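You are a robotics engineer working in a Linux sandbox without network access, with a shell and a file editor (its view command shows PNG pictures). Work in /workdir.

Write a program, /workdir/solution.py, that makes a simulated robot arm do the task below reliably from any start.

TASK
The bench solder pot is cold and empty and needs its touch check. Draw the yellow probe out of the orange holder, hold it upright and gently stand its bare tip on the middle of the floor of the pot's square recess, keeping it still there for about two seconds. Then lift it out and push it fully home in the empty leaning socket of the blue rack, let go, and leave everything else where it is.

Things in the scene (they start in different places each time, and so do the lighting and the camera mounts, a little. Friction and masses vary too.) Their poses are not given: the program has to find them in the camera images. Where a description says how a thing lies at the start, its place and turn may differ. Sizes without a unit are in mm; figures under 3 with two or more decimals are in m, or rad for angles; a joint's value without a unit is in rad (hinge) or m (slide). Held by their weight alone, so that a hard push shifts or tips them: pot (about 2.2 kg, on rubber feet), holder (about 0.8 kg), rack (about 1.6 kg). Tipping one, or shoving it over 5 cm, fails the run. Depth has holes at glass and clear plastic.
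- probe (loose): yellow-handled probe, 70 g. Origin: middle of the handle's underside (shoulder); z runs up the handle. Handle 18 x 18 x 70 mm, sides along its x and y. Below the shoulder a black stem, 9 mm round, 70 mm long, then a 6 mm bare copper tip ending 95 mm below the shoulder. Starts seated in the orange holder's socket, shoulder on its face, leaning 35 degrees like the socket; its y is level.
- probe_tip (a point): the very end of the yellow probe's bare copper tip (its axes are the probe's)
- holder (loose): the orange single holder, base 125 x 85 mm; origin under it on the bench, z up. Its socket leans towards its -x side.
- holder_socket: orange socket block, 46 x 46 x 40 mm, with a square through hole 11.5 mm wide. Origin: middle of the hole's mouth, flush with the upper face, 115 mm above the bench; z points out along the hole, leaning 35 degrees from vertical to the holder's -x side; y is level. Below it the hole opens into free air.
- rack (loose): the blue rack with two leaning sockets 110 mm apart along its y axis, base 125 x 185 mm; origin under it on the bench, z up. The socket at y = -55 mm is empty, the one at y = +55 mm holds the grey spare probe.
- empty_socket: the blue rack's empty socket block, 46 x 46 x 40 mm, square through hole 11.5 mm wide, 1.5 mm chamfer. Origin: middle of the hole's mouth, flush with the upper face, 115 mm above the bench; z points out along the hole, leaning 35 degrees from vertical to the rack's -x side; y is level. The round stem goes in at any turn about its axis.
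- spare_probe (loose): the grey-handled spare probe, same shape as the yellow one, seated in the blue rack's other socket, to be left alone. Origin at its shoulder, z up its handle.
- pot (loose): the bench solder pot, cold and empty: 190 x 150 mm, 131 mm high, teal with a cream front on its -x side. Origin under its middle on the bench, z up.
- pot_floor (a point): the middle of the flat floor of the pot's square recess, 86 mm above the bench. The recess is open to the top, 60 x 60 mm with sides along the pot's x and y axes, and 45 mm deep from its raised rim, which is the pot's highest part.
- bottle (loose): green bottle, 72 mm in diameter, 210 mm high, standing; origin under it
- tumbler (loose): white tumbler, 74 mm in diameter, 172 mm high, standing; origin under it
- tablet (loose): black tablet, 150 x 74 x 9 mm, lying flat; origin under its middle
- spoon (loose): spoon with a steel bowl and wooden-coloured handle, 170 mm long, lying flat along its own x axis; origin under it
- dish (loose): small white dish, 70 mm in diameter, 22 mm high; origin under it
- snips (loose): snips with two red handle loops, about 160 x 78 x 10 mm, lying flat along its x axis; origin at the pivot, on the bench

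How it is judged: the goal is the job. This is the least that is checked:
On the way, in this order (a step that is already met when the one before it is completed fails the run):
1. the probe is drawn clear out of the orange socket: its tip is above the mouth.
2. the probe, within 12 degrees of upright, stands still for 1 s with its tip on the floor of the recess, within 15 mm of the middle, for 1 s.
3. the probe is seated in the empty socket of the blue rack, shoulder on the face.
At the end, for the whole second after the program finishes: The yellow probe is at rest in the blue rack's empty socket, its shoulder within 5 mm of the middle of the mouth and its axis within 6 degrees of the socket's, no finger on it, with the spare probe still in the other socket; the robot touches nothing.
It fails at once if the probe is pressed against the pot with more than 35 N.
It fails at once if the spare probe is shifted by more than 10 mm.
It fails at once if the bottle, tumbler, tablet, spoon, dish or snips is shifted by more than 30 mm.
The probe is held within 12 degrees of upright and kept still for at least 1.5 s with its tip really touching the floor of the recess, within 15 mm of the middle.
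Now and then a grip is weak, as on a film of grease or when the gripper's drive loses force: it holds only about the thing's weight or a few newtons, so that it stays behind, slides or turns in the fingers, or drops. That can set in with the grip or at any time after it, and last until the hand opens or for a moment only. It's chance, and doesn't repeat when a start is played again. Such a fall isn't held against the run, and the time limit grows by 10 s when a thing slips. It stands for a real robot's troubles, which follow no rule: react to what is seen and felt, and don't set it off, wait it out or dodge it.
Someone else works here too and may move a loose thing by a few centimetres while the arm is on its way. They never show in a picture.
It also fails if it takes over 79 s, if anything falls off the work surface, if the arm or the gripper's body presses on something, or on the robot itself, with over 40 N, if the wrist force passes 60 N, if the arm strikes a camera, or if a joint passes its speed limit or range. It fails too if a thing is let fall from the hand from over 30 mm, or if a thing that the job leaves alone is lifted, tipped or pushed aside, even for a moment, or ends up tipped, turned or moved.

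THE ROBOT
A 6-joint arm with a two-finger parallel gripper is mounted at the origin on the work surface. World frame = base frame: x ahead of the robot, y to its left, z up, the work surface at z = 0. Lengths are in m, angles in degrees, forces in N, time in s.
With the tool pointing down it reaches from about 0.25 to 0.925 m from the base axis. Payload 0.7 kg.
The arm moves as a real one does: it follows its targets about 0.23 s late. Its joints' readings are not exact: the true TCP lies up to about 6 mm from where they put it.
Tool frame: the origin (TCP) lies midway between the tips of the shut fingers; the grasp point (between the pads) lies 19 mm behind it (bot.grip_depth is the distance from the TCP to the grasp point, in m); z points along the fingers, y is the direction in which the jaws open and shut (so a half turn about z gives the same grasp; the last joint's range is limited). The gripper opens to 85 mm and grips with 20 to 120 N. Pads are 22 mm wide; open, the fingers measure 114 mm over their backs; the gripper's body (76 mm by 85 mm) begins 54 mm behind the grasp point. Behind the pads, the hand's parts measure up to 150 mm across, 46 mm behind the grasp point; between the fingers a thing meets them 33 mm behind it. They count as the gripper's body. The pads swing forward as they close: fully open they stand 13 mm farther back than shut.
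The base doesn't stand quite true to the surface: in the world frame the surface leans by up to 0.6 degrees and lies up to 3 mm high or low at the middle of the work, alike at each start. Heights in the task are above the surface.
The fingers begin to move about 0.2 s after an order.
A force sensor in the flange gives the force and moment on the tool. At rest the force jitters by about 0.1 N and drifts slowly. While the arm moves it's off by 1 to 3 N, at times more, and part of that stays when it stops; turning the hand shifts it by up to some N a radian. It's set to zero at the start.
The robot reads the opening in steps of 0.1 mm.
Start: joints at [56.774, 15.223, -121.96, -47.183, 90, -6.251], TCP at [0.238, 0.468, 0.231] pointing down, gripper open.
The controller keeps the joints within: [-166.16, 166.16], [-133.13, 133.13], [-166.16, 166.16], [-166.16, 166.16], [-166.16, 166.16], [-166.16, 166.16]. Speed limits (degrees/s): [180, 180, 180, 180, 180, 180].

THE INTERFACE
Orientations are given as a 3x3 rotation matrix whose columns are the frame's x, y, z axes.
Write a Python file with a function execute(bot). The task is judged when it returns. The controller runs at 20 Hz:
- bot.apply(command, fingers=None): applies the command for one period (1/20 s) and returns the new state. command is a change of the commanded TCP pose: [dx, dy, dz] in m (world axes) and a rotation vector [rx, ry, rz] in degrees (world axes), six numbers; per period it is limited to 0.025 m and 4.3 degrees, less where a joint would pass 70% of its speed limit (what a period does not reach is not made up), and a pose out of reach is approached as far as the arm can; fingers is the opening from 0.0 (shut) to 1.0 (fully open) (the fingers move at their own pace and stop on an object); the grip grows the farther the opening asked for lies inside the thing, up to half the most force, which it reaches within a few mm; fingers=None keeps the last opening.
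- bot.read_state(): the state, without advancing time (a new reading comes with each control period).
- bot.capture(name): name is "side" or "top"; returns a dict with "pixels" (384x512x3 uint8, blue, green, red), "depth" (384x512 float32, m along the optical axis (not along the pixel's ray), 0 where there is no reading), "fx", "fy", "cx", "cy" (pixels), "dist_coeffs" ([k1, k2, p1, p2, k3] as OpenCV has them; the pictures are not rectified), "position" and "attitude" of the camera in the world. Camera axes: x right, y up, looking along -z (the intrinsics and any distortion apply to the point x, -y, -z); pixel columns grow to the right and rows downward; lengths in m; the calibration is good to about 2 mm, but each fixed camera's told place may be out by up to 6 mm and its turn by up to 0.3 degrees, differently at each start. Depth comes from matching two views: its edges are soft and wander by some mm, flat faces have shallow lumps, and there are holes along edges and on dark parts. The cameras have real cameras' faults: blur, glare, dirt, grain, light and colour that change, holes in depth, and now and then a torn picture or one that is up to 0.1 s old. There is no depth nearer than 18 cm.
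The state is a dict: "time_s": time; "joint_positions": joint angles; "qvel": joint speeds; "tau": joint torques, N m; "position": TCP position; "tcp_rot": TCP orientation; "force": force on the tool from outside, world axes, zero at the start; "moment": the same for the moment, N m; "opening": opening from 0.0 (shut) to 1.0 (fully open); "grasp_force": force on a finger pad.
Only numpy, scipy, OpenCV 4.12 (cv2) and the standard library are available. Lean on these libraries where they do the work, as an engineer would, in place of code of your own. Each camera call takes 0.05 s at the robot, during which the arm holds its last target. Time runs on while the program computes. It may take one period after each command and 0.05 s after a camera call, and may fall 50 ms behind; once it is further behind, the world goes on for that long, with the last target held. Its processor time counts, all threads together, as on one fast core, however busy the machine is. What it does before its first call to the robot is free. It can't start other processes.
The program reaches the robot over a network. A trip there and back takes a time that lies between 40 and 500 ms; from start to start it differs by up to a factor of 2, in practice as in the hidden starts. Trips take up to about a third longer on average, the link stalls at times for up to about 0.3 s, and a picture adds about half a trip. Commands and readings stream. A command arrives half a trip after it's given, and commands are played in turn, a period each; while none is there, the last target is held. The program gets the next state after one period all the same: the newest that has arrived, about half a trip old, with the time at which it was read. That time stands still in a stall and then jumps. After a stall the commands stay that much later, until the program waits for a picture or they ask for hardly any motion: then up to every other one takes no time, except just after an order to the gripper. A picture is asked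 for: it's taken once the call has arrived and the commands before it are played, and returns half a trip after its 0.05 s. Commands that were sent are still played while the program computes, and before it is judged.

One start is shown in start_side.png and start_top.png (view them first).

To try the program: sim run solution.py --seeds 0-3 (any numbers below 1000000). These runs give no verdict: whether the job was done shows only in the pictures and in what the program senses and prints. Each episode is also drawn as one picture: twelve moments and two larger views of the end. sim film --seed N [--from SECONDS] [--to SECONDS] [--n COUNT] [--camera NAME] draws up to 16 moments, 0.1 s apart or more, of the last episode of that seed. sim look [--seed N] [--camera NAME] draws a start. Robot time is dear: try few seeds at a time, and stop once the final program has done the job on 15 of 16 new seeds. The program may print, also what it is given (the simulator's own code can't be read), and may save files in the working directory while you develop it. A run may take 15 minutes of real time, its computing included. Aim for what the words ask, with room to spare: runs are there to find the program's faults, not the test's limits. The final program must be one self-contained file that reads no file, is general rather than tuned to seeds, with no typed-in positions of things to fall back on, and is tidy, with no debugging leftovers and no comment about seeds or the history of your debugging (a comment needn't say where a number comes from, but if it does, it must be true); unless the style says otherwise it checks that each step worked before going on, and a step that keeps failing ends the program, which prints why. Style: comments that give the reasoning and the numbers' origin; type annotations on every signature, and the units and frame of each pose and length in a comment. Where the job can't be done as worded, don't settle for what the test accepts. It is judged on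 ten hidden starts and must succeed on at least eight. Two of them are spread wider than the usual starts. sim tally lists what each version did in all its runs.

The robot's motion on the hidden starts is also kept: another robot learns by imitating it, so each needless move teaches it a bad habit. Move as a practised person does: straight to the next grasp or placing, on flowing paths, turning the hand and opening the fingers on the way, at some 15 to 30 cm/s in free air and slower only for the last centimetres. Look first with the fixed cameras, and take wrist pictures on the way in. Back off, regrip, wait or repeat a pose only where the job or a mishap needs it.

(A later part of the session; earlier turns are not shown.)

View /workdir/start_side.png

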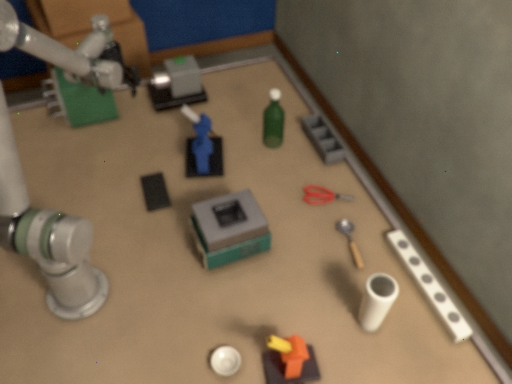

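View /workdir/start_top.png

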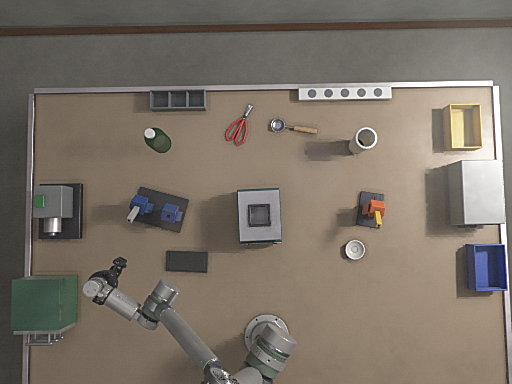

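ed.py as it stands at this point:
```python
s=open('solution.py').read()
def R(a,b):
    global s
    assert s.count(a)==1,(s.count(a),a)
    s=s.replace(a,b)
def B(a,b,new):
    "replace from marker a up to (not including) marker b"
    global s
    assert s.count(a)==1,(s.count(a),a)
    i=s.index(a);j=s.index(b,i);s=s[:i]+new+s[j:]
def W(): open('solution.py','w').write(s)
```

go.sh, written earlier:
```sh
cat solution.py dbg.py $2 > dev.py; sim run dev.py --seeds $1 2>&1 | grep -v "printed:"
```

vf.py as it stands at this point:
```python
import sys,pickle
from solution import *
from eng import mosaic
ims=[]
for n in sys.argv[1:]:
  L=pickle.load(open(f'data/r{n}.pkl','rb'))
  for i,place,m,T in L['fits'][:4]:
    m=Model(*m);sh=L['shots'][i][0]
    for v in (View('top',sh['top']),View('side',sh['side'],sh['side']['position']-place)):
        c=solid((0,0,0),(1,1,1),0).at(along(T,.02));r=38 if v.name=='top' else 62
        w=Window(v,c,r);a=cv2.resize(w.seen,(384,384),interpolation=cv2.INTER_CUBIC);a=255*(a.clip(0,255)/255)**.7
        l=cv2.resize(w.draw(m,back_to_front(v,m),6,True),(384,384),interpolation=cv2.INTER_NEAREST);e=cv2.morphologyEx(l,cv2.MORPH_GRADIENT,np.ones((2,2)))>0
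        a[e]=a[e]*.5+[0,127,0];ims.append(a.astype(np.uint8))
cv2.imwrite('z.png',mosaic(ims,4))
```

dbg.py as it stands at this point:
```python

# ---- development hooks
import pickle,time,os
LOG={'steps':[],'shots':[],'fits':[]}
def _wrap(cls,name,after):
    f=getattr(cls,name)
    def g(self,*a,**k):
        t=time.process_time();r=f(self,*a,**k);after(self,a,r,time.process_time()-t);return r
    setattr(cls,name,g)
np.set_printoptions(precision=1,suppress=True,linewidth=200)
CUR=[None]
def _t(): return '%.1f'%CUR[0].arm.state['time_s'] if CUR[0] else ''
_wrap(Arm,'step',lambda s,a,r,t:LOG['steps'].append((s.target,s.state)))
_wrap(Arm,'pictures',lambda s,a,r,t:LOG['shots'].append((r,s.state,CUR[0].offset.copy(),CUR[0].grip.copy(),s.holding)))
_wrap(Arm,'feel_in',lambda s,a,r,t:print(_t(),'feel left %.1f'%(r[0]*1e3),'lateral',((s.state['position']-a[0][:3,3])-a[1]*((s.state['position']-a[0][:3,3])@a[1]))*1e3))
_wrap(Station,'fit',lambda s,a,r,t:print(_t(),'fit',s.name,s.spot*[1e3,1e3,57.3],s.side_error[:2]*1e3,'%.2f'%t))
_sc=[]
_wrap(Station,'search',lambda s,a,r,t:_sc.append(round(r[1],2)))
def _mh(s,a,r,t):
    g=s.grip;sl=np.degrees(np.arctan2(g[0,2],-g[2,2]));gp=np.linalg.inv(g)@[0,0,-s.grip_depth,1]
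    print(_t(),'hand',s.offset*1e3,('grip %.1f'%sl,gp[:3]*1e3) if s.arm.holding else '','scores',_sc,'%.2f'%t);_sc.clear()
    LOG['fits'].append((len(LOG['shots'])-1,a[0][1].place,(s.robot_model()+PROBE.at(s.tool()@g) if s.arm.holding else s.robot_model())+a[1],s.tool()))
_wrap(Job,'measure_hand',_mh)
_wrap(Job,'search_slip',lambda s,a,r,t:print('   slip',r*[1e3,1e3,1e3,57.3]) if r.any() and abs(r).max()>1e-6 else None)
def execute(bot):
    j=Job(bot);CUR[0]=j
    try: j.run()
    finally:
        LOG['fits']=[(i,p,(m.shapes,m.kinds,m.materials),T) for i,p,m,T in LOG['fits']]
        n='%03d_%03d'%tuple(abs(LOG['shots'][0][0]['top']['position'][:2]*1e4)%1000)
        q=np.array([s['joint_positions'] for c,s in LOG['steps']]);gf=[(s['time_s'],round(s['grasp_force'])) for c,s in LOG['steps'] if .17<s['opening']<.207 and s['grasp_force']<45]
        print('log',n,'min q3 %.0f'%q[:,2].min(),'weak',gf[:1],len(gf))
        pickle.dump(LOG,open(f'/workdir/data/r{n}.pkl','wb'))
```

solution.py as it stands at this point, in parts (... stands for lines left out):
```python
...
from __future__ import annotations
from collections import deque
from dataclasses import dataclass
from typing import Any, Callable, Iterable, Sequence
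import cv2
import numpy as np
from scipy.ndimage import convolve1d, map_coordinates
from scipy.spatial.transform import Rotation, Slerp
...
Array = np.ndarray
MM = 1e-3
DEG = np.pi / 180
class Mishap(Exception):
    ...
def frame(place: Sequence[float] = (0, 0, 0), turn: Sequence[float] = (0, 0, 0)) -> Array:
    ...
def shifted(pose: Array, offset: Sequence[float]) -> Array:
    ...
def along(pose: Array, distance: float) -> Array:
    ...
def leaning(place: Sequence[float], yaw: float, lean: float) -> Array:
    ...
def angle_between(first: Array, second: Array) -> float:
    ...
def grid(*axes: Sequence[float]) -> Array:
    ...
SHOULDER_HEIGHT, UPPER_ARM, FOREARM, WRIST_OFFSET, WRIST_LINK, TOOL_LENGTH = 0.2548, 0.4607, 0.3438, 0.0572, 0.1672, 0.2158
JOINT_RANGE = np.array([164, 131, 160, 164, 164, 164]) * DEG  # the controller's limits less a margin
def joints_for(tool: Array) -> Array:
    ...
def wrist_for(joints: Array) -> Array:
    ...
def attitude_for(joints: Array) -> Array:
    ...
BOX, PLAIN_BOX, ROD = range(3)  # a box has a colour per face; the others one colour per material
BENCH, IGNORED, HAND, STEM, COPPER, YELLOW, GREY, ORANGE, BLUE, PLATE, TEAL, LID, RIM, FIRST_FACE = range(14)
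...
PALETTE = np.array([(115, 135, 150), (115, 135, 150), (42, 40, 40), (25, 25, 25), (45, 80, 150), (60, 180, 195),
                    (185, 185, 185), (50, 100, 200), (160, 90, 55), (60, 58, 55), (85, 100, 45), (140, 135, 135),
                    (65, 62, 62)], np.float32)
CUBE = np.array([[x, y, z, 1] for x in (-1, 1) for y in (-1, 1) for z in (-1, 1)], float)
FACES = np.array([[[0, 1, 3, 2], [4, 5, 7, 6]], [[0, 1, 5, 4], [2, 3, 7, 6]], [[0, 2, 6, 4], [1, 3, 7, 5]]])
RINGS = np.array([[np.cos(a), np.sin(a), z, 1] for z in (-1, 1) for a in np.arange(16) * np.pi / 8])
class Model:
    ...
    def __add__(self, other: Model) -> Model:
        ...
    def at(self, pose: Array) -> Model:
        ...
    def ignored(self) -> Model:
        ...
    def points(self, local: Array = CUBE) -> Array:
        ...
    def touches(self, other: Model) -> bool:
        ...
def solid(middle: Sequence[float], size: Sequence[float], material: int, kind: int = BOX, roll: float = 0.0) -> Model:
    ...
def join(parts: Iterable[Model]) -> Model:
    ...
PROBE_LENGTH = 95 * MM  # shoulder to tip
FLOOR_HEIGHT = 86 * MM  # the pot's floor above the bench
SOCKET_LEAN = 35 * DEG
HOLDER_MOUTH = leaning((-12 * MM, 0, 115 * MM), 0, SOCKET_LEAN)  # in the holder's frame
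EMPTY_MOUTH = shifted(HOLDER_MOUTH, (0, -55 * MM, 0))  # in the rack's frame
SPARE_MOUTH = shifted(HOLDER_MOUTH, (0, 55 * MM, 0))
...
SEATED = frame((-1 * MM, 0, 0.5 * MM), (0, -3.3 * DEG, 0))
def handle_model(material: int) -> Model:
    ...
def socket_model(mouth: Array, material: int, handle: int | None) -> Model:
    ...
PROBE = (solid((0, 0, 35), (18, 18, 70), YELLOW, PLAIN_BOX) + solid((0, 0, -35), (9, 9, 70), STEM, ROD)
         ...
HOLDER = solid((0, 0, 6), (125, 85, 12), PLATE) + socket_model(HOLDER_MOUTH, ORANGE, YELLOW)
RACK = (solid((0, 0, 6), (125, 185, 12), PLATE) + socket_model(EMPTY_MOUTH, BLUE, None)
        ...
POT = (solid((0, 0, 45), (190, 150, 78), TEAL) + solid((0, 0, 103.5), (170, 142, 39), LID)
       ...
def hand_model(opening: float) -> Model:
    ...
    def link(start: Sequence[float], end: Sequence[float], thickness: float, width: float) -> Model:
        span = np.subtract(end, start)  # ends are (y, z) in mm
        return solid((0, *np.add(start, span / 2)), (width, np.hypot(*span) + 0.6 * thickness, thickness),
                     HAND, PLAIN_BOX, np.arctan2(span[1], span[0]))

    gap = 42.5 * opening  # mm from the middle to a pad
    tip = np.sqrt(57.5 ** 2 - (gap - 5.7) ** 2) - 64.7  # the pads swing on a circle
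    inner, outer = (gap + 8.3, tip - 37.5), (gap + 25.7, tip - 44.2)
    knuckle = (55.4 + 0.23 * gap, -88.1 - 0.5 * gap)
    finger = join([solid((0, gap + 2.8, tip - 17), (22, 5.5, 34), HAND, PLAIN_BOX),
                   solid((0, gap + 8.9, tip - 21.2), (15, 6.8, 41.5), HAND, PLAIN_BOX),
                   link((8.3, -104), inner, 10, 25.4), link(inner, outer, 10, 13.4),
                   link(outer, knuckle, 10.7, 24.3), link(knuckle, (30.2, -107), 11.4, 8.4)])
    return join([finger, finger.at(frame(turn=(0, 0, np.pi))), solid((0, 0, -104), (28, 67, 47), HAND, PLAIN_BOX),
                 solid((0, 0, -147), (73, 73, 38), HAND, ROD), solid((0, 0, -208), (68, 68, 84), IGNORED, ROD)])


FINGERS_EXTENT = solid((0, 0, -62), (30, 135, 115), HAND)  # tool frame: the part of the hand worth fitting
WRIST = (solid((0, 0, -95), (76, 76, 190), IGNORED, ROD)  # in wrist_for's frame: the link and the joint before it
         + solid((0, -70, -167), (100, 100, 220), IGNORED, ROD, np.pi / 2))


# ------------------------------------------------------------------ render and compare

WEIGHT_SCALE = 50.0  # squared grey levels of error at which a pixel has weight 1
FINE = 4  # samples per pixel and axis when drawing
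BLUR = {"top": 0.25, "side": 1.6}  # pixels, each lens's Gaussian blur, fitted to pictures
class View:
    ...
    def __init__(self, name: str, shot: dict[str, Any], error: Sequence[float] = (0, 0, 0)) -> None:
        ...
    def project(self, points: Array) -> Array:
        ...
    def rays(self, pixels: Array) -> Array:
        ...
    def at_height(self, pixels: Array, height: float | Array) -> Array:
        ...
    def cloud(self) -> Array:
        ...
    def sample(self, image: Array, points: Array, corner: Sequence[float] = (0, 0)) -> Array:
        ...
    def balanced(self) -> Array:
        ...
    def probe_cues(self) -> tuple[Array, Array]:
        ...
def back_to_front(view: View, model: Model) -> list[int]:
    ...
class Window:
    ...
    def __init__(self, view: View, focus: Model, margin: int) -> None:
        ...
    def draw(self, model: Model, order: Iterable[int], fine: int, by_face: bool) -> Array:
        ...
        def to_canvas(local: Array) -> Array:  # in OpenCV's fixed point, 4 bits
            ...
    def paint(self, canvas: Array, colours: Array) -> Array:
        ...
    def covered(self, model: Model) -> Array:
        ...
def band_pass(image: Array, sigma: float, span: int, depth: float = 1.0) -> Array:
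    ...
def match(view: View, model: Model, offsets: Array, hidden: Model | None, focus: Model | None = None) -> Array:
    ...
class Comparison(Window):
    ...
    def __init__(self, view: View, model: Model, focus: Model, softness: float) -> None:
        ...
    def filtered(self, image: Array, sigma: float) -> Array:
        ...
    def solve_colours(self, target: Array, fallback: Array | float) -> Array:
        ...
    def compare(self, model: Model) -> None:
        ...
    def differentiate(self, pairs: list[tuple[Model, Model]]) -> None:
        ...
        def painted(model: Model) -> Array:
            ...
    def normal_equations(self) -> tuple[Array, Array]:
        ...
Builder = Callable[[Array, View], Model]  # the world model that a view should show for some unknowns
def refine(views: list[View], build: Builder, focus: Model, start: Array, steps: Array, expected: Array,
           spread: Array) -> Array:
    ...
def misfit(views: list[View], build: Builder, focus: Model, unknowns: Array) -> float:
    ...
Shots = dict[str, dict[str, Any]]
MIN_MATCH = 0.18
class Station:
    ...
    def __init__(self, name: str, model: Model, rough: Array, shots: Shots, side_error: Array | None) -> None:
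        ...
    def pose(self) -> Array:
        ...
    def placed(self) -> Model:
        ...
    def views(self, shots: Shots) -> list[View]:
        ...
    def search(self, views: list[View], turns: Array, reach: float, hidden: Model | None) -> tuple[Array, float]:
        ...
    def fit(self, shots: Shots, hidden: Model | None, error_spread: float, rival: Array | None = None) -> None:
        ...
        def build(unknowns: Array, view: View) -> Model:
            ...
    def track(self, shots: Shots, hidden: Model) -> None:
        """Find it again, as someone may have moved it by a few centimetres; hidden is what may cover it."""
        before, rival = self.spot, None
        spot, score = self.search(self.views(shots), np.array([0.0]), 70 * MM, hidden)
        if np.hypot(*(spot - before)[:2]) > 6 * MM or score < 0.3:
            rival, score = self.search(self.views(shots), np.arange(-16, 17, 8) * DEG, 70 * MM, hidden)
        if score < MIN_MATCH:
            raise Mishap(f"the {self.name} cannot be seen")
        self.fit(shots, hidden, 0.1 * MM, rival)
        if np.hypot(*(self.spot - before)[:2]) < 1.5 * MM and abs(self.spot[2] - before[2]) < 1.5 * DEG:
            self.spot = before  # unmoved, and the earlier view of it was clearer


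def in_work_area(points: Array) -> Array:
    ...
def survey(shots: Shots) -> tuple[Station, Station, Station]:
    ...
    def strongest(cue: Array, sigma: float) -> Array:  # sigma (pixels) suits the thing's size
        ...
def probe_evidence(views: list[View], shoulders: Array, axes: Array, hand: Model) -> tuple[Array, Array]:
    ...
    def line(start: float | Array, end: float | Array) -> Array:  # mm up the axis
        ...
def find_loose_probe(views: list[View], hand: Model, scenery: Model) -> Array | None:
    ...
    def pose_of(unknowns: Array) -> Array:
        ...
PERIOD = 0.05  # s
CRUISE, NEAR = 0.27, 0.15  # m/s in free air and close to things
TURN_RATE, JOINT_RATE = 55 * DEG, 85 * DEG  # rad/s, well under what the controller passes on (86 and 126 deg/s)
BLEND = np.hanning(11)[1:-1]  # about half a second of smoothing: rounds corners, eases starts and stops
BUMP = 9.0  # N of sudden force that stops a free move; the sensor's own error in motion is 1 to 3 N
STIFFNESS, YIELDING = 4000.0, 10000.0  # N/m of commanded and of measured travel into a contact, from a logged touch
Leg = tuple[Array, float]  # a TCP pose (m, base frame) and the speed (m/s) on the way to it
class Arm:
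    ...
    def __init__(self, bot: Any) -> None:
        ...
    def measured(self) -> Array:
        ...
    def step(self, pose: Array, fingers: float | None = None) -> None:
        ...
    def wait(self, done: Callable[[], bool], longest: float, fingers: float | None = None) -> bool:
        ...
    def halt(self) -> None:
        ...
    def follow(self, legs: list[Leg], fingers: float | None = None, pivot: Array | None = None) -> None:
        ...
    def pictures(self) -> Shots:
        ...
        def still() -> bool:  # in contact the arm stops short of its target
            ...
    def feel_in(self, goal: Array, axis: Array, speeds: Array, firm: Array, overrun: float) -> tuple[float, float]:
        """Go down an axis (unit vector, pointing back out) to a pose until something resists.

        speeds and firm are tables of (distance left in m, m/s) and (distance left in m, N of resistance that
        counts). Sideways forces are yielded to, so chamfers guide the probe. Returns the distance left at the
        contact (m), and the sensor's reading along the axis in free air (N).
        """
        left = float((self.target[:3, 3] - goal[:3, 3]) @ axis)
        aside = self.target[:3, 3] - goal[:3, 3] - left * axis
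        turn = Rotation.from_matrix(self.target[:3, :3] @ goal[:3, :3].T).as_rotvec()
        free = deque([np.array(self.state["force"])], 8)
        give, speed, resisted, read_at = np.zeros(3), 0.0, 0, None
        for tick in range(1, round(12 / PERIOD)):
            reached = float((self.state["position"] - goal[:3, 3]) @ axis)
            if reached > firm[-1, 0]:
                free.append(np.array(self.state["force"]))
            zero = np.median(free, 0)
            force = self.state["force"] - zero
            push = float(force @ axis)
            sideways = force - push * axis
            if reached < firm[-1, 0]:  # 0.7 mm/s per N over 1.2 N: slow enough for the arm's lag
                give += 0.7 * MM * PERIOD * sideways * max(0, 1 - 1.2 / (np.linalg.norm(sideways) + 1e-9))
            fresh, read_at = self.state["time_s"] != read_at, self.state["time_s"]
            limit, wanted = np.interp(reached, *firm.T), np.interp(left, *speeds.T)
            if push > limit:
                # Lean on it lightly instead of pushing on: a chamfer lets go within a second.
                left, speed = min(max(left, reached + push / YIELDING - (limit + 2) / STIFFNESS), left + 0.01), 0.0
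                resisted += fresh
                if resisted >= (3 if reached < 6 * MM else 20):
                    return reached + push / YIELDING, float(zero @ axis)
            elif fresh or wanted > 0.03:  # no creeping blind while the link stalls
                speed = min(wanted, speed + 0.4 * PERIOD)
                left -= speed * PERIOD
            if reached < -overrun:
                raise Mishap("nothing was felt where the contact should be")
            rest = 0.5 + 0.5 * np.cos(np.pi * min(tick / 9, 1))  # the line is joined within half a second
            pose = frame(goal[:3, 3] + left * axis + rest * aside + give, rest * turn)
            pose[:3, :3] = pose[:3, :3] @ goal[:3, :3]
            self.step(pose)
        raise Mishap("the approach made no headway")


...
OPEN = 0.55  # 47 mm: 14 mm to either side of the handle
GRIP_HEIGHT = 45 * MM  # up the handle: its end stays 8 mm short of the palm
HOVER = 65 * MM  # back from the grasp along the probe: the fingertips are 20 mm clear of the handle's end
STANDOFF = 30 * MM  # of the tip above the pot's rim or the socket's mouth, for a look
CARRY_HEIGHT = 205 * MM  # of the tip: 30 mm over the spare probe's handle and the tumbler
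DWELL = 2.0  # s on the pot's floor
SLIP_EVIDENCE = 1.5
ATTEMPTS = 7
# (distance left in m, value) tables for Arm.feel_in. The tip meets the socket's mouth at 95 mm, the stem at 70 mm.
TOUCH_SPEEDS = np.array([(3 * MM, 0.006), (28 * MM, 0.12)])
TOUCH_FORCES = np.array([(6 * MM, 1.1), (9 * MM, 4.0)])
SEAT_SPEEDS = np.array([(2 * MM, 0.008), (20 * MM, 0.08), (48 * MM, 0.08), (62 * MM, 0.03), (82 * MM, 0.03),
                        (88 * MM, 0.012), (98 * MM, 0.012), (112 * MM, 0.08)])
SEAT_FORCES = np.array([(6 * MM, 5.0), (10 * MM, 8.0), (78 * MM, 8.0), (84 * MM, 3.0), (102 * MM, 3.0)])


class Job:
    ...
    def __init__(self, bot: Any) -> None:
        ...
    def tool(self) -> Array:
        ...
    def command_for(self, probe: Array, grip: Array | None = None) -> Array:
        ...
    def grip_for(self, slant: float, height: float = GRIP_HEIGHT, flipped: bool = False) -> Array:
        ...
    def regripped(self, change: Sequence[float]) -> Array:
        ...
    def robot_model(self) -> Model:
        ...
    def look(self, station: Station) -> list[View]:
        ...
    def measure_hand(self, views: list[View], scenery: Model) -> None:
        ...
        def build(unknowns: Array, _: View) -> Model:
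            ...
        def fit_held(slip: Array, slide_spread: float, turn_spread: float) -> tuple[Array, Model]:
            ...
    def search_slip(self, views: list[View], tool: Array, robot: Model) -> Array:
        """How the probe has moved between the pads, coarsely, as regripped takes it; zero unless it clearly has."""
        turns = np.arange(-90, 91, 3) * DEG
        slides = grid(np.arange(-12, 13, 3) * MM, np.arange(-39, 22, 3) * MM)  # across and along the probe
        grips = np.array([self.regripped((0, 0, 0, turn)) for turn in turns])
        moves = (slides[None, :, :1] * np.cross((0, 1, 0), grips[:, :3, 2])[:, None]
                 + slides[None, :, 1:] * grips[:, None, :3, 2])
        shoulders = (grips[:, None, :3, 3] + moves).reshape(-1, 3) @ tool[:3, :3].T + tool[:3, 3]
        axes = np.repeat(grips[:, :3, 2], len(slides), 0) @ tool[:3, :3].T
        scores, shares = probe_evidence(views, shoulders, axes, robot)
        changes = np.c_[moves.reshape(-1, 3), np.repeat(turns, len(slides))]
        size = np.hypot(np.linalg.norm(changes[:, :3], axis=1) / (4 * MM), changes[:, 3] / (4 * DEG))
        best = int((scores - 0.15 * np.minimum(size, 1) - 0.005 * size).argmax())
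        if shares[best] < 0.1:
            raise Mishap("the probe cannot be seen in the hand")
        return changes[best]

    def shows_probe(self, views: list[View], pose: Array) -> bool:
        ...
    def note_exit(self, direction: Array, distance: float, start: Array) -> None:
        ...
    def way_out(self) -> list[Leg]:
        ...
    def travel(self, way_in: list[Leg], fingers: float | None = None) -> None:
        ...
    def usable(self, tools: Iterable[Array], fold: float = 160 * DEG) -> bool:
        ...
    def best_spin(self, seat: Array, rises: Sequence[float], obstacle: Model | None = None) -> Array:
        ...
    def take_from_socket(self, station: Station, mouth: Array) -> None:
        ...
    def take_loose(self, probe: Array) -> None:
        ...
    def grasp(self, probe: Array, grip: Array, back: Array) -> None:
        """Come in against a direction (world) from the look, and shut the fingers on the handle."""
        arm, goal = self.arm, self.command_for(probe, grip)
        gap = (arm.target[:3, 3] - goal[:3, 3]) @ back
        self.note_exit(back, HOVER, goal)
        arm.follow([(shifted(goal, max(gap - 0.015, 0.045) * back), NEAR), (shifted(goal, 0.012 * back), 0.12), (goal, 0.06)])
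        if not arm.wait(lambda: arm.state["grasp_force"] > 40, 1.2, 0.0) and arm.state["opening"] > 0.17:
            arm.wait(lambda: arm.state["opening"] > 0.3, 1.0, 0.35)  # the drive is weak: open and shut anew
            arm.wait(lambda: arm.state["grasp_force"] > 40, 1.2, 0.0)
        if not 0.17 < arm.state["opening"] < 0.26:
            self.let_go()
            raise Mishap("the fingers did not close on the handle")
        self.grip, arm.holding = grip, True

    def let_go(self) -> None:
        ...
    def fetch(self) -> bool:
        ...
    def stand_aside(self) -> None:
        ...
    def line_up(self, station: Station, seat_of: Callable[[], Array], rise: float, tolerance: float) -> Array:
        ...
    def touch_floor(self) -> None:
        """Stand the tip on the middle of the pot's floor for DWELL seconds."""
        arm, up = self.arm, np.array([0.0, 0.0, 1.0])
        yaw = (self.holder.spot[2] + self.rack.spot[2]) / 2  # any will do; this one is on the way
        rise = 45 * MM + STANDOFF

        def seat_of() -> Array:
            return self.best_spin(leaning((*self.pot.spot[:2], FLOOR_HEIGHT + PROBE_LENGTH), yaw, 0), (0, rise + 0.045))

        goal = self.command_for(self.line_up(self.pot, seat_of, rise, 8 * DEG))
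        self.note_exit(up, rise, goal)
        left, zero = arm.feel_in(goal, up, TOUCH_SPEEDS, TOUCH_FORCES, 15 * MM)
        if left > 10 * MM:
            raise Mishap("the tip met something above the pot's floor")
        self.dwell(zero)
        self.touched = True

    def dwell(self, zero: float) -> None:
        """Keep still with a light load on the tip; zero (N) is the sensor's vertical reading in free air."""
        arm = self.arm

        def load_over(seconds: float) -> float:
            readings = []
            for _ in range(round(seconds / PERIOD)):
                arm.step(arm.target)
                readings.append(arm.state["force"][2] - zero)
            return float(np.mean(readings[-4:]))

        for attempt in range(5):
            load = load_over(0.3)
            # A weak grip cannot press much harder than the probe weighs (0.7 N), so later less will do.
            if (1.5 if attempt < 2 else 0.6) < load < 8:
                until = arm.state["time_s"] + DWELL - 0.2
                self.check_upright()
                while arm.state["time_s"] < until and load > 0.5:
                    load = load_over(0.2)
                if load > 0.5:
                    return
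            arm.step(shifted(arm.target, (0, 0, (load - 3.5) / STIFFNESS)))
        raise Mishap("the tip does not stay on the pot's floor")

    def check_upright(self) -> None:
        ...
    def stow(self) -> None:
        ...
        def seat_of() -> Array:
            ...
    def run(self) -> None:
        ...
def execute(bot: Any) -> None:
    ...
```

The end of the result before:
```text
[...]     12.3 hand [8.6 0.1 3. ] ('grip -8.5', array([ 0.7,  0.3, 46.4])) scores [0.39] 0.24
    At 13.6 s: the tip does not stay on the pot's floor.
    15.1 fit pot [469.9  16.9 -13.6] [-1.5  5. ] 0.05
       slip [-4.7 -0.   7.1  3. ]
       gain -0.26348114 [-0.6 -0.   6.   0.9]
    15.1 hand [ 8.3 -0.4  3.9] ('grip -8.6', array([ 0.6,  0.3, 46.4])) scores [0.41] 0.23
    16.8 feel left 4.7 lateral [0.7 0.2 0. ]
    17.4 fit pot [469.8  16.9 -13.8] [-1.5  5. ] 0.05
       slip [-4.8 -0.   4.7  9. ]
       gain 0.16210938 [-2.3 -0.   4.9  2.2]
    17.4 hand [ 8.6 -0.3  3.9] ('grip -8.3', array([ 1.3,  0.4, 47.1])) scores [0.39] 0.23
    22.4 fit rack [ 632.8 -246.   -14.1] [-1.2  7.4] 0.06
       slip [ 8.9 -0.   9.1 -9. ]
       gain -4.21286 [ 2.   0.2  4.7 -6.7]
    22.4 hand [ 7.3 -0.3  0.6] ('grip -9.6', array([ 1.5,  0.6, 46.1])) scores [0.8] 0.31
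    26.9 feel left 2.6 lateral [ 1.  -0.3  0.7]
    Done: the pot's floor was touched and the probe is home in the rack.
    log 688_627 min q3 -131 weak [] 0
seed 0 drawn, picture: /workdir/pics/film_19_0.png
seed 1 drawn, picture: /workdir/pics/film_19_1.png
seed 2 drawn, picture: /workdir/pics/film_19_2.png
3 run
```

```bash
cd /workdir; cat > tr.py <<'E'
import sys,pickle,numpy as np,cv2
rows=[]
for n in sys.argv[1:]:
    L=pickle.load(open(f'data/r{n}.pkl','rb'))['steps']
    t=np.array([s['time_s'] for c,s in L]);F=np.array([s['force'] for c,s in L]);P=np.array([s['position'] for c,s in L]);C=np.array([c[:3,3] for c,s in L])
    k=1500/max(t[-1],25);im=np.full((520,1540,3),255,np.uint8)
    def pl(y,y0,sc,col,tt=t):cv2.polylines(im,[np.c_[30+tt*k,y0-y*sc].astype(np.int32)],False,col,1,cv2.LINE_AA)
    for f in range(-4,13,2):cv2.line(im,(30,230-f*16),(1540,230-f*16),(225,)*3);cv2.putText(im,str(f),(0,234-f*16),0,.4,(0,0,0))
    for x in range(int(t[-1])+1):cv2.line(im,(30+int(x*k),0),(30+int(x*k),520),(225,)*3);cv2.putText(im,str(x),(30+int(x*k),515),0,.35,(0,0,0))
    for i,c in enumerate(((0,0,255),(0,160,0),(255,0,0))):pl(F[:,i],230,16,c)
    v=np.linalg.norm(P[2:]-P[:-2],axis=1)/np.maximum(t[2:]-t[:-2],.05);pl(v,500,500,(0,0,0),t[1:-1]);pl(P[:,2],560,700,(200,0,200))
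    pl(np.array([s['grasp_force'] for c,s in L]),500,2,(0,180,220));cv2.putText(im,n,(40,20),0,.6,(0,0,0));rows.append(im)
cv2.imwrite('z1.png',np.vstack(rows))
E
python3 tr.py 748_350 573_457 688_627; sed -i "s/L\['fits'\]\[:4\]/[L['fits'][k] for k in eval(os.environ.get('K','(1,-1)'))]/; s/^import sys,pickle/import sys,pickle,os/" vf.py; python3 vf.py 748_350 573_457 688_627
```

View /workdir/z1.png

View /workdir/z.png

View /workdir/pics/film_19_0.png

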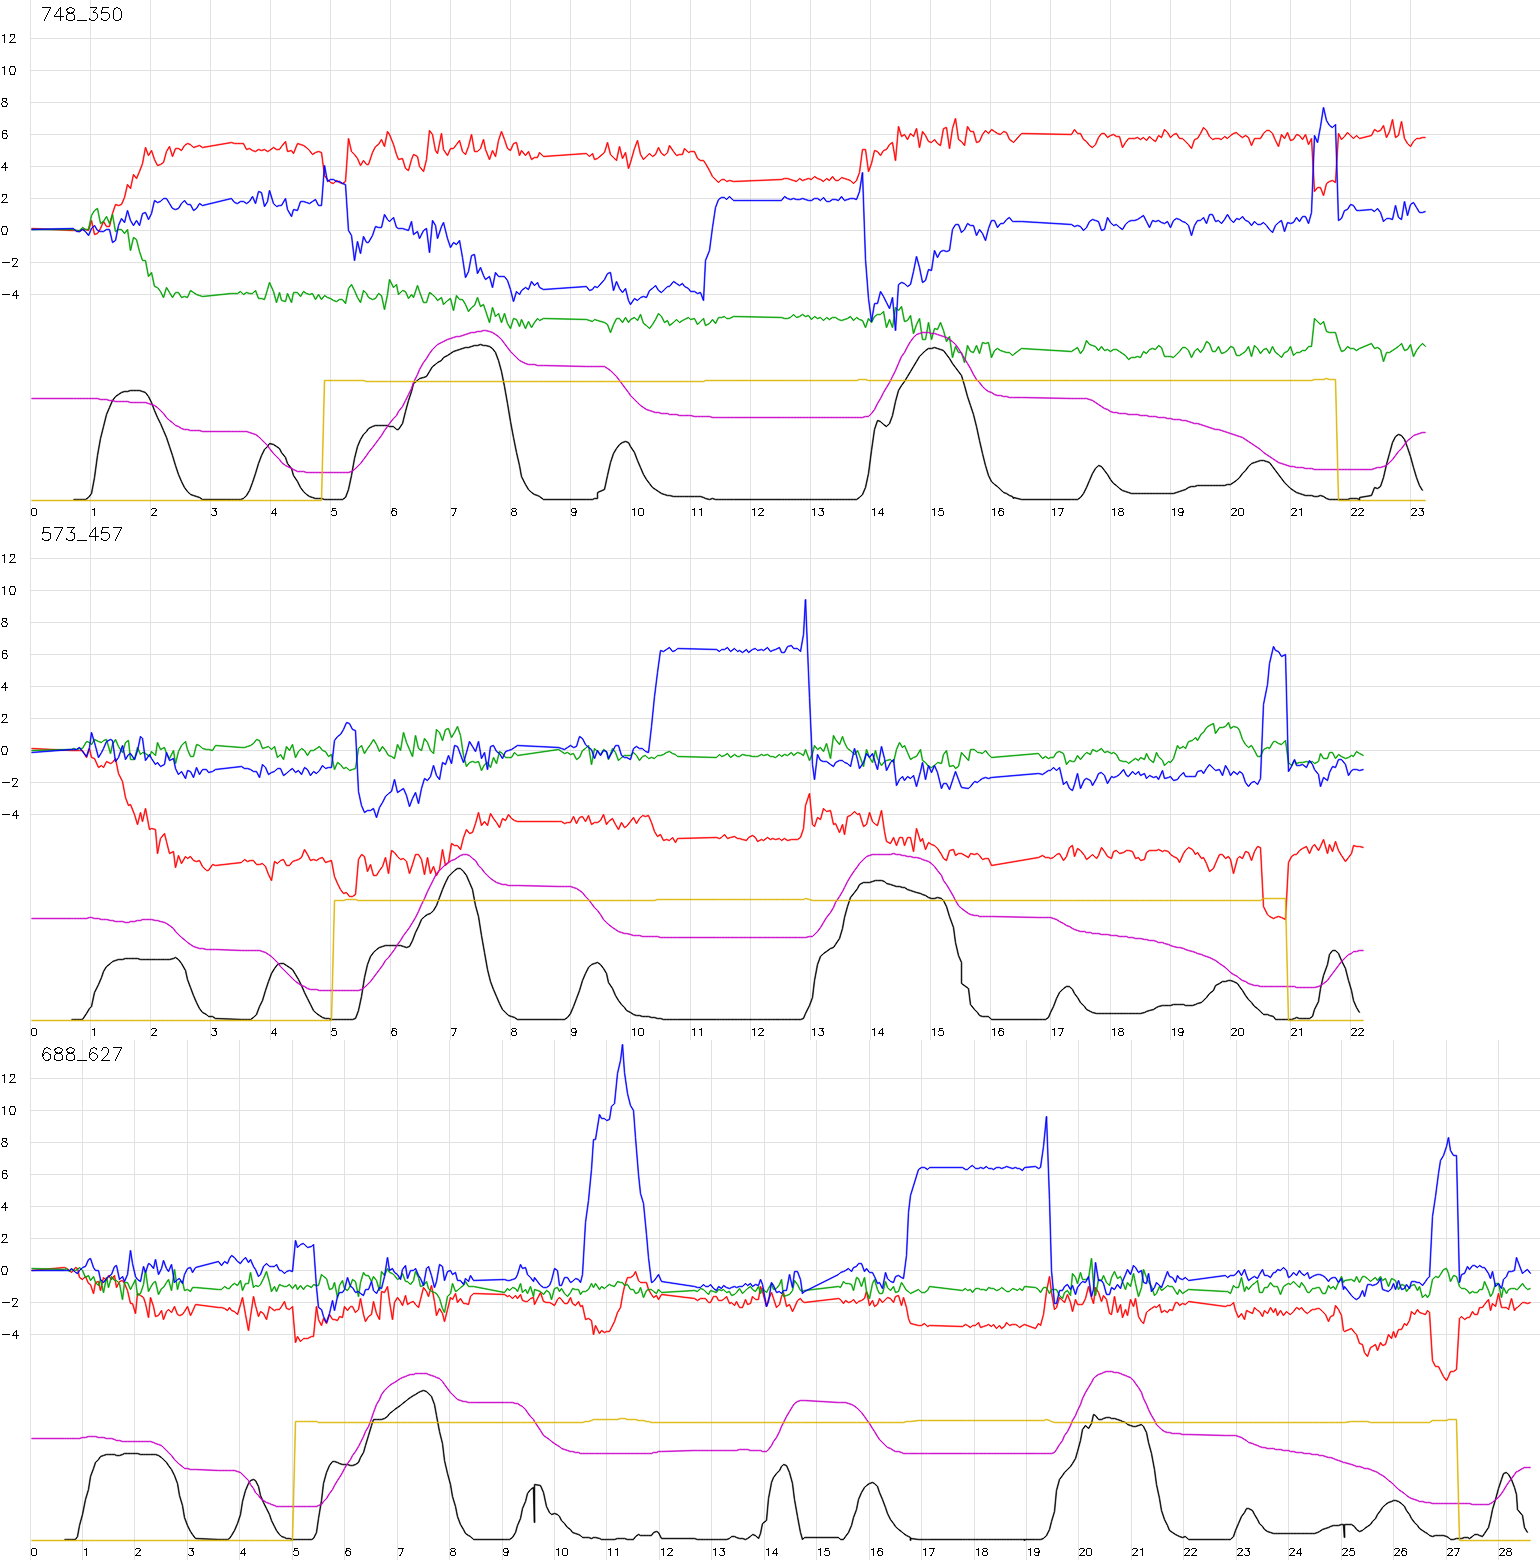

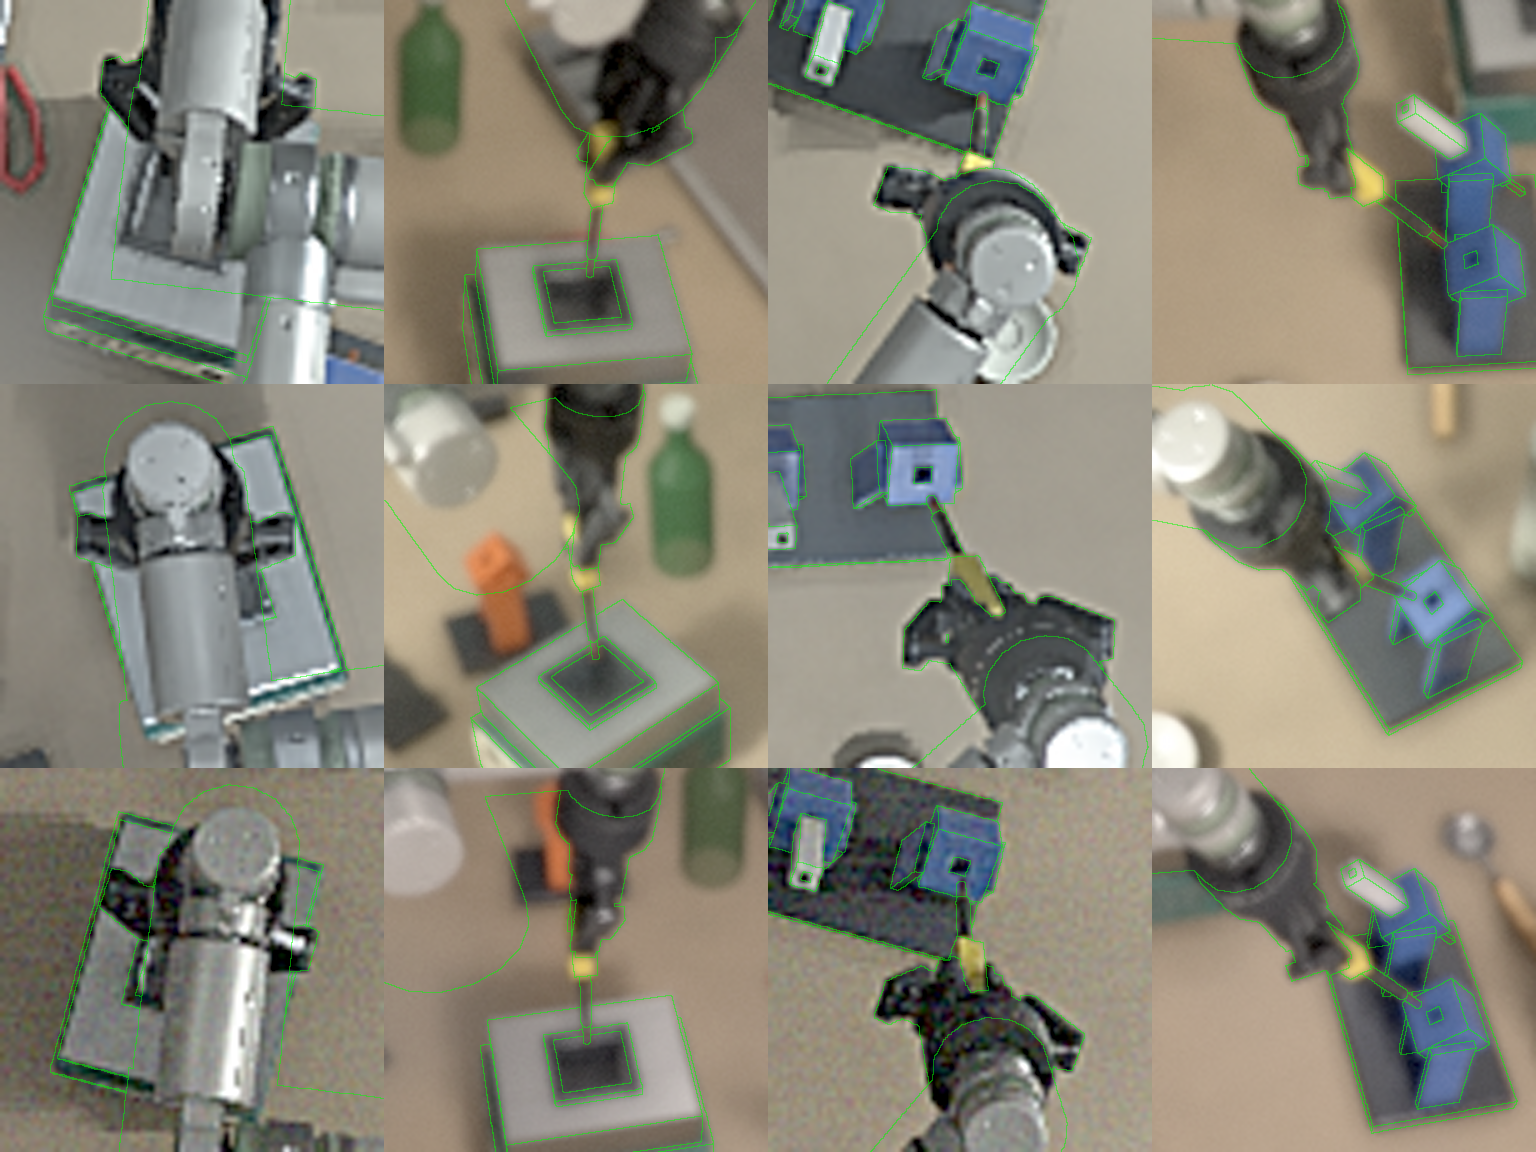

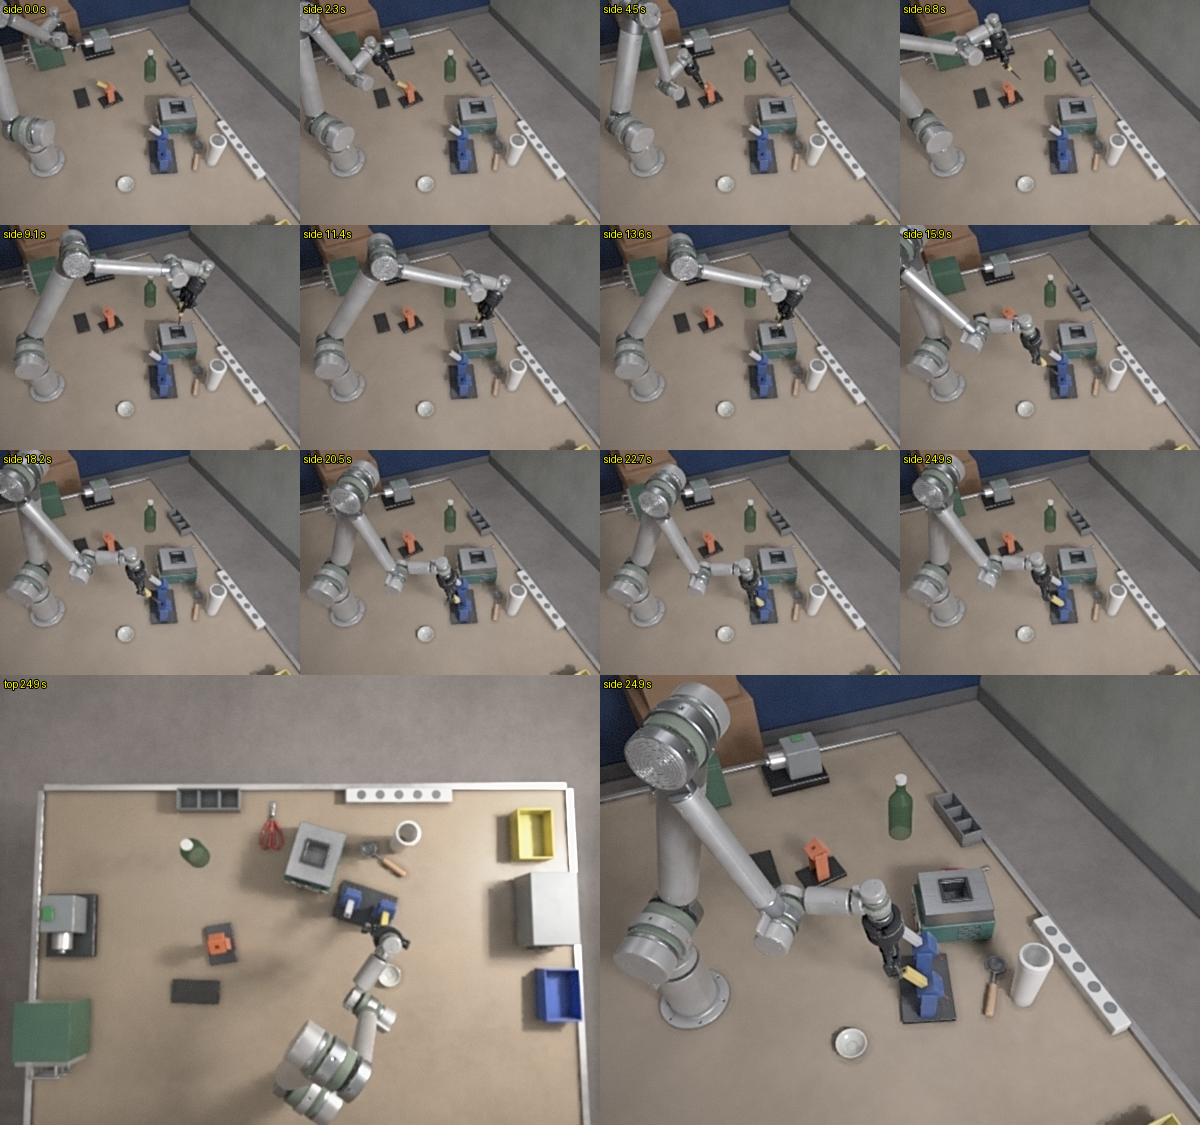

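```bash
cd /workdir; python3 - <<'E'
from ed import *
R("solid((0, -70, -167), (100, 100, 220), IGNORED, ROD, np.pi / 2)","solid((0, -45, -167), (80, 80, 150), IGNORED, ROD, np.pi / 2)")
R("        self.grip, arm.holding = grip, True","        self.grip, arm.holding = np.linalg.inv(self.tool()) @ probe, True")
R("        give, speed, resisted, read_at = np.zeros(3), 0.0, 0, None\n","""        give, speed, resisted, read_at = np.zeros(3), 0.0, 0, None
        slack = float(np.clip((self.state["position"] - self.target[:3, 3]) @ axis, 0, 0.7 * MM))  # the servo's standing error
""")
R("""                left, speed = min(max(left, reached + push / YIELDING - (limit + 2) / STIFFNESS), left + 0.01), 0.0
""","""                contact = reached + push / YIELDING
                left, speed = float(np.clip(contact - slack - (limit + 2) / STIFFNESS, left, left + 0.01)), 0.0
""")
R("return reached + push / YIELDING, float(zero @ axis)","return contact, float(zero @ axis)")
R("TOUCH_SPEEDS = np.array([(3 * MM, 0.006), (28 * MM, 0.12)])","TOUCH_SPEEDS = np.array([(4 * MM, 0.006), (30 * MM, 0.12)])")
R("TOUCH_FORCES = np.array([(6 * MM, 1.1), (9 * MM, 4.0)])","TOUCH_FORCES = np.array([(7 * MM, 1.2), (10 * MM, 4.0)])")
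R("""            load = load_over(0.3)
""","""            load = load_over(0.6 if attempt else 0.3)  # a correction takes half a second to show
""")
R("< load < 8:","< load < 10:")
R("DWELL - 0.2\n","DWELL - 0.3\n")
R("(0, 0, (load - 3.5) / STIFFNESS)","(0, 0, (load - np.clip(load, 3.5, 7)) / STIFFNESS)")
R("""        self.dwell(zero)
""","""        self.dwell(zero)
        # The floor tells more exactly than the pictures how far the tip sticks out.
        self.grip = along(self.grip, -0.7 * left)
""")
R("""        if np.hypot(*(spot - before)[:2]) > 6 * MM or score < 0.3:
""","""        if score > 1.15 * self.search(self.views(shots), np.array([0.0]), 5 * MM, hidden)[1] or score < MIN_MATCH:
""")
R("        spot, score = self.search(self.views(shots), np.array([0.0]), 70 * MM, hidden)","        _, score = self.search(self.views(shots), np.array([0.0]), 70 * MM, hidden)")
R("""        if shares[best] < 0.1:""","""        print("   coarse",scores[best]-scores[size<1e-6][0],shares[best])
        if shares[best] < 0.1:""")
W()
E
sed -i "s/^_wrap(Station,'fit',lambda s,a,r,t:print(/_wrap(Station,'fit',lambda s,a,r,t:(a[1] is None or a[3] is not None) and print(/" dbg.py; bash go.sh 3-8
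```

```text
seed 3: ran (25.91 s, 1.82 s of it while the program computed)
  peaks (forces smoothed over 0.04 s; joint_speed as a share of its limit): {'wrist_N': 8.13, 'joint_speed': 0.41}; upsets: ['pot was moved 25 mm at 8.0 s']
    0.3 fit pot [502.4   8.8   2.9] [1.7 2.2] 0.07
    0.3 fit holder [436.3 297.8 -13.1] [ 0.3 -2.6] 0.05
    0.3 fit rack [ 559.9 -343.3    0.7] [0.9 5.8] 0.10
    3.5 hand [ 2.3 -3.4  1.3]  scores [1.02, 0.76, 0.76, 0.9, 0.9] 0.04
    8.7 fit pot [489.4  29.5   3.2] [1.7 2.2] 0.14
       coarse 0.5035228 0.7801097
       slip [-4.9  0.   6.9  0. ]
       gain 0.2831421 [ 0.2  0.   6.2 -0.5]
    8.7 hand [ 1.6 -5.2  1.5] ('grip -9.3', array([ 0.9,  0.5, 46.5])) scores [0.3, 0.06, 0.3] 0.23
       coarse 0.32476938 0.8286869
       slip [-4.6  0.   7.1  3. ]
       gain 0.25726318 [ 0.3 -0.   5.  -0.3]
    10.2 hand [ 1.9 -6.   2.2] ('grip -9.2', array([ 1.9,  0.6, 47. ])) scores [0.24, 0.24] 0.22
    12.6 feel left 1.7 lateral [0.6 0.2 0. ]
       coarse 0.710162 0.7856623
       slip [-5.1  0.  11.6 12. ]
       gain -0.8405533 [-4.6 -0.   8.7 10.4]
    13.2 hand [ 1.9 -6.2  2.6] ('grip -9.4', array([ 1.8,  0.8, 48.1])) scores [0.25, 0.25] 0.21
       coarse 0.77902436 0.82323825
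       slip [ 8.4 -0.  -4.4  0. ]
       gain 0.45051575 [-3.1  0.4 -0.6  3.1]
    18.2 hand [ 0.3 -6.3  0.9] ('grip -10.8', array([ 2.7,  1.2, 47.7])) scores [0.75, 0.75] 0.41
    22.8 feel left 1.0 lateral [ 1.  -0.2  0.7]
    Done: the pot's floor was touched and the probe is home in the rack.
    log 818_459 min q3 -143 weak [] 0
seed 4: ran (26.16 s, 1.58 s of it while the program computed)
  peaks (forces smoothed over 0.04 s; joint_speed as a share of its limit): {'wrist_N': 8.0, 'joint_speed': 0.31}
    0.3 fit pot [602.4 -14.1  -0.4] [1.9 0.9] 0.07
    0.3 fit holder [549.1 404.6 -17.1] [-2.  -0.2] 0.04
    0.3 fit rack [ 595.8 -271.4   10.1] [2.4 1.6] 0.07
    3.5 hand [-0.9 -0.5  0.8]  scores [0.93, 0.81, 0.71, 0.89, 0.89] 0.04
       coarse 0.34982967 0.99955356
       slip [-6.8  0.  10.8  3. ]
       gain 3.0614471 [-1.9  0.   9.3 -0.5]
    9.3 hand [-3.2 -2.   2.3] ('grip -9.4', array([ 3.9,  0.5, 54.7])) scores [0.21, 0.21] 0.26
    12.6 feel left -4.2 lateral [ 0.5 -0.1  0. ]
       coarse 0.5324057 0.97335625
       slip [-2.3  0.  10.6 12. ]
       gain -1.6449203 [-2.8 -0.1  5.5  8.2]
    13.2 hand [-4.1 -2.8  3.5] ('grip -9.6', array([ 2.9,  0.5, 54.5])) scores [0.22, 0.22] 0.23
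       coarse 0.6463814 0.8962245
       slip [ 9.2  0.   2.5 -6. ]
       gain 1.3799362 [-2.8 -0.  -7.8  3. ]
    18.0 hand [-7.3 -0.6  0.4] ('grip -10.8', array([ 4.7,  1. , 49.9])) scores [0.74, 0.74] 0.47
    23.1 feel left -0.8 lateral [ 1.1 -0.1  0.7]
    Done: the pot's floor was touched and the probe is home in the rack.
    log 584_326 min q3 -122 weak [] 0
seed 5: ran (25.22 s, 1.52 s of it while the program computed)
  peaks (forces smoothed over 0.04 s; joint_speed as a share of its limit): {'wrist_N': 8.95, 'joint_speed': 0.43}
    0.5 fit pot [ 614.8 -114.   -14.4] [3.  4.5] 0.06
    0.5 fit holder [514.4 181.5  -4.4] [-0.9  2.3] 0.04
    0.5 fit rack [ 514.9 -390.6    9.4] [3.9 2.4] 0.07
    3.5 hand [-0.2  0.6  3. ]  scores [0.75, 0.81, 0.7, 0.98, 0.98] 0.05
       coarse 0.2780565 0.88276625
       slip [-12.3  -0.    1.5   6. ]
       gain -0.51878357 [-4.1  0.1  2.   1.6]
    8.7 hand [-0.8 -1.1  1. ] ('grip -14.6', array([ 1.5,  0.4, 46.5])) scores [0.41, 0.41] 0.25
    11.5 feel left -1.4 lateral [0.5 0.2 0. ]
       coarse 0.3784005 0.7200172
       slip [-5.4  0.   9.4 12. ]
       gain -0.50678253 [-3.5 -0.   3.2  5.2]
    12.1 hand [-0.3 -1.2  0.4] ('grip -14.4', array([ 2.8,  0.4, 47.1])) scores [0.38, 0.38] 0.30
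    At 14.3 s: bumped into something.
       coarse 0.30602074 0.7627082
       slip [ 8.  -0.  -7.3 -6. ]
       gain -0.28700256 [-2.5  0.5 -6.9  1.6]
    17.7 hand [-3.8 -0.2 -0.4] ('grip -15.5', array([ 3.2,  1.6, 42.7])) scores [0.59, 0.59] 0.41
    22.2 feel left 2.8 lateral [ 0.7 -0.2  0.5]
    Done: the pot's floor was touched and the probe is home in the rack.
    log 673_575 min q3 -148 weak [] 0
seed 6: ran (27.81 s, 1.18 s of it while the program computed)
  peaks (forces smoothed over 0.04 s; joint_speed as a share of its limit): {'wrist_N': 9.58, 'joint_speed': 0.46}
    0.4 fit pot [496.6  69.8  -4.1] [ 5.2 10.2] 0.07
    0.4 fit holder [ 612.3 -163.    -7.3] [4.1 8.3] 0.05
    0.4 fit rack [523.9 344.6  14.1] [6.1 7.6] 0.08
    5.0 hand [-2.3 -3.8  3.3]  scores [1.06, 0.79, 0.59, 0.81, 0.8] 0.05
       coarse 0.0 0.8017977
    10.3 hand [-1.  -3.6  3.1] ('grip -9.9', array([ 0.9,  0.2, 45.8])) scores [0.4, 0.4] 0.14
    13.2 feel left -1.4 lateral [0.7 0.4 0. ]
       coarse 0.2865004 0.47793072
       slip [-0.9 -0.   6.6  9. ]
       gain 2.6404114 [ 0.1 -0.   5.2  6.9]
    14.0 hand [-0.6 -4.1  3.3] ('grip -16.8', array([ 2.3,  0.2, 50.8])) scores [0.41, 0.41] 0.21
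    At 16.1 s: bumped into something.
       coarse 0.0 0.8870822
    19.2 hand [-2.9 -2.9  2.8] ('grip -9.8', array([ 1.8,  0.6, 44. ])) scores [0.76, 0.76] 0.17
    24.4 feel left -3.3 lateral [0.5 0.6 0.4]
    Done: the pot's floor was touched and the probe is home in the rack.
    log 944_315 min q3 -151 weak [(6.6667, 22)] 1
seed 7: ran (24.55 s, 1.29 s of it while the program computed)
  peaks (forces smoothed over 0.04 s; joint_speed as a share of its limit): {'wrist_N': 7.75, 'joint_speed': 0.46}
    0.3 fit pot [521.9 -60.   -9.2] [-4.1  7.3] 0.06
    0.3 fit holder [549.3 173.5  12.9] [-5.2  5.2] 0.04
    0.3 fit rack [ 403.9 -275.7   -8.6] [-4.   7.1] 0.06
    3.7 hand [-0.4  0.1  4.1]  scores [0.98, 0.73, 0.75, 0.82, 0.82] 0.05
       coarse 0.0 0.7265235
    8.7 hand [ 0.5 -3.2  2.9] ('grip -15.0', array([ 0.7, -0.4, 45.8])) scores [0.33, 0.33] 0.14
    11.2 feel left 0.5 lateral [0.6 0.2 0. ]
       coarse 0.40017772 0.6067613
       slip [-1.5  0.   4.   9. ]
       gain 2.4766312 [-0.   0.   5.5  8.8]
    12.1 hand [ 1.4 -3.1  3.2] ('grip -23.8', array([ 3. , -0.4, 50.9])) scores [0.32, 0.32] 0.20
       coarse 0.8100102 0.9269217
       slip [ 11.7   0.    6.6 -18. ]
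       gain -12.679474 [  8.3  -0.5  16.5 -13.7]
    16.4 hand [ 0.3 -2.7  0.7] ('grip -15.6', array([ 2.7, -0.1, 45.1])) scores [0.85, 0.85] 0.35
    21.2 feel left -0.1 lateral [ 1.2 -0.5  0.9]
    Done: the pot's floor was touched and the probe is home in the rack.
    log 541_361 min q3 -147 weak [] 0
seed 8: ran (26.77 s, 1.1 s of it while the program computed)
  peaks (forces smoothed over 0.04 s; joint_speed as a share of its limit): {'wrist_N': 11.14, 'joint_speed': 0.47}
    0.4 fit pot [533.3 -59.3   9.8] [-2.1 -4.2] 0.08
    0.4 fit holder [ 547.6 -240.9   -5.4] [-1.8 -3.5] 0.04
    0.4 fit rack [503.  176.5  -9.5] [-3.4 -6.3] 0.06
    5.1 hand [-1.3 -3.5  1.8]  scores [1.12, 0.73, 0.79, 0.65, 0.65] 0.04
       coarse 0.0 0.27214998
    10.1 hand [ 0.8 -4.4  3.2] ('grip -14.7', array([ 1.2,  0.1, 45.9])) scores [0.31, 0.31] 0.15
    12.9 feel left 0.3 lateral [0.6 0.2 0. ]
       coarse 0.4253487 0.41712278
       slip [-1.5 -0.   4.   9. ]
       gain 0.25661469 [-2.2  0.   6.3  8.3]
    13.6 hand [ 1.5 -4.5  4.3] ('grip -14.7', array([ 1.4,  0.2, 46.5])) scores [0.31, 0.31] 0.20
    At 15.8 s: bumped into something.
       coarse 0.0 0.7964458
    18.9 hand [ 1.3 -2.5  4.2] ('grip -15.0', array([ 2.1,  0.6, 45.1])) scores [0.76, 0.76] 0.16
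    23.4 feel left 1.1 lateral [0.8 0.2 0.5]
    Done: the pot's floor was touched and the probe is home in the rack.
    log 893_541 min q3 -154 weak [] 0
seed 3 drawn, picture: /workdir/pics/film_25_3.png
seed 4 drawn, picture: /workdir/pics/film_25_4.png
seed 5 drawn, picture: /workdir/pics/film_25_5.png
seed 6 drawn, picture: /workdir/pics/film_25_6.png
seed 7 drawn, picture: /workdir/pics/film_25_7.png
seed 8 drawn, picture: /workdir/pics/film_25_8.png
6 run
```

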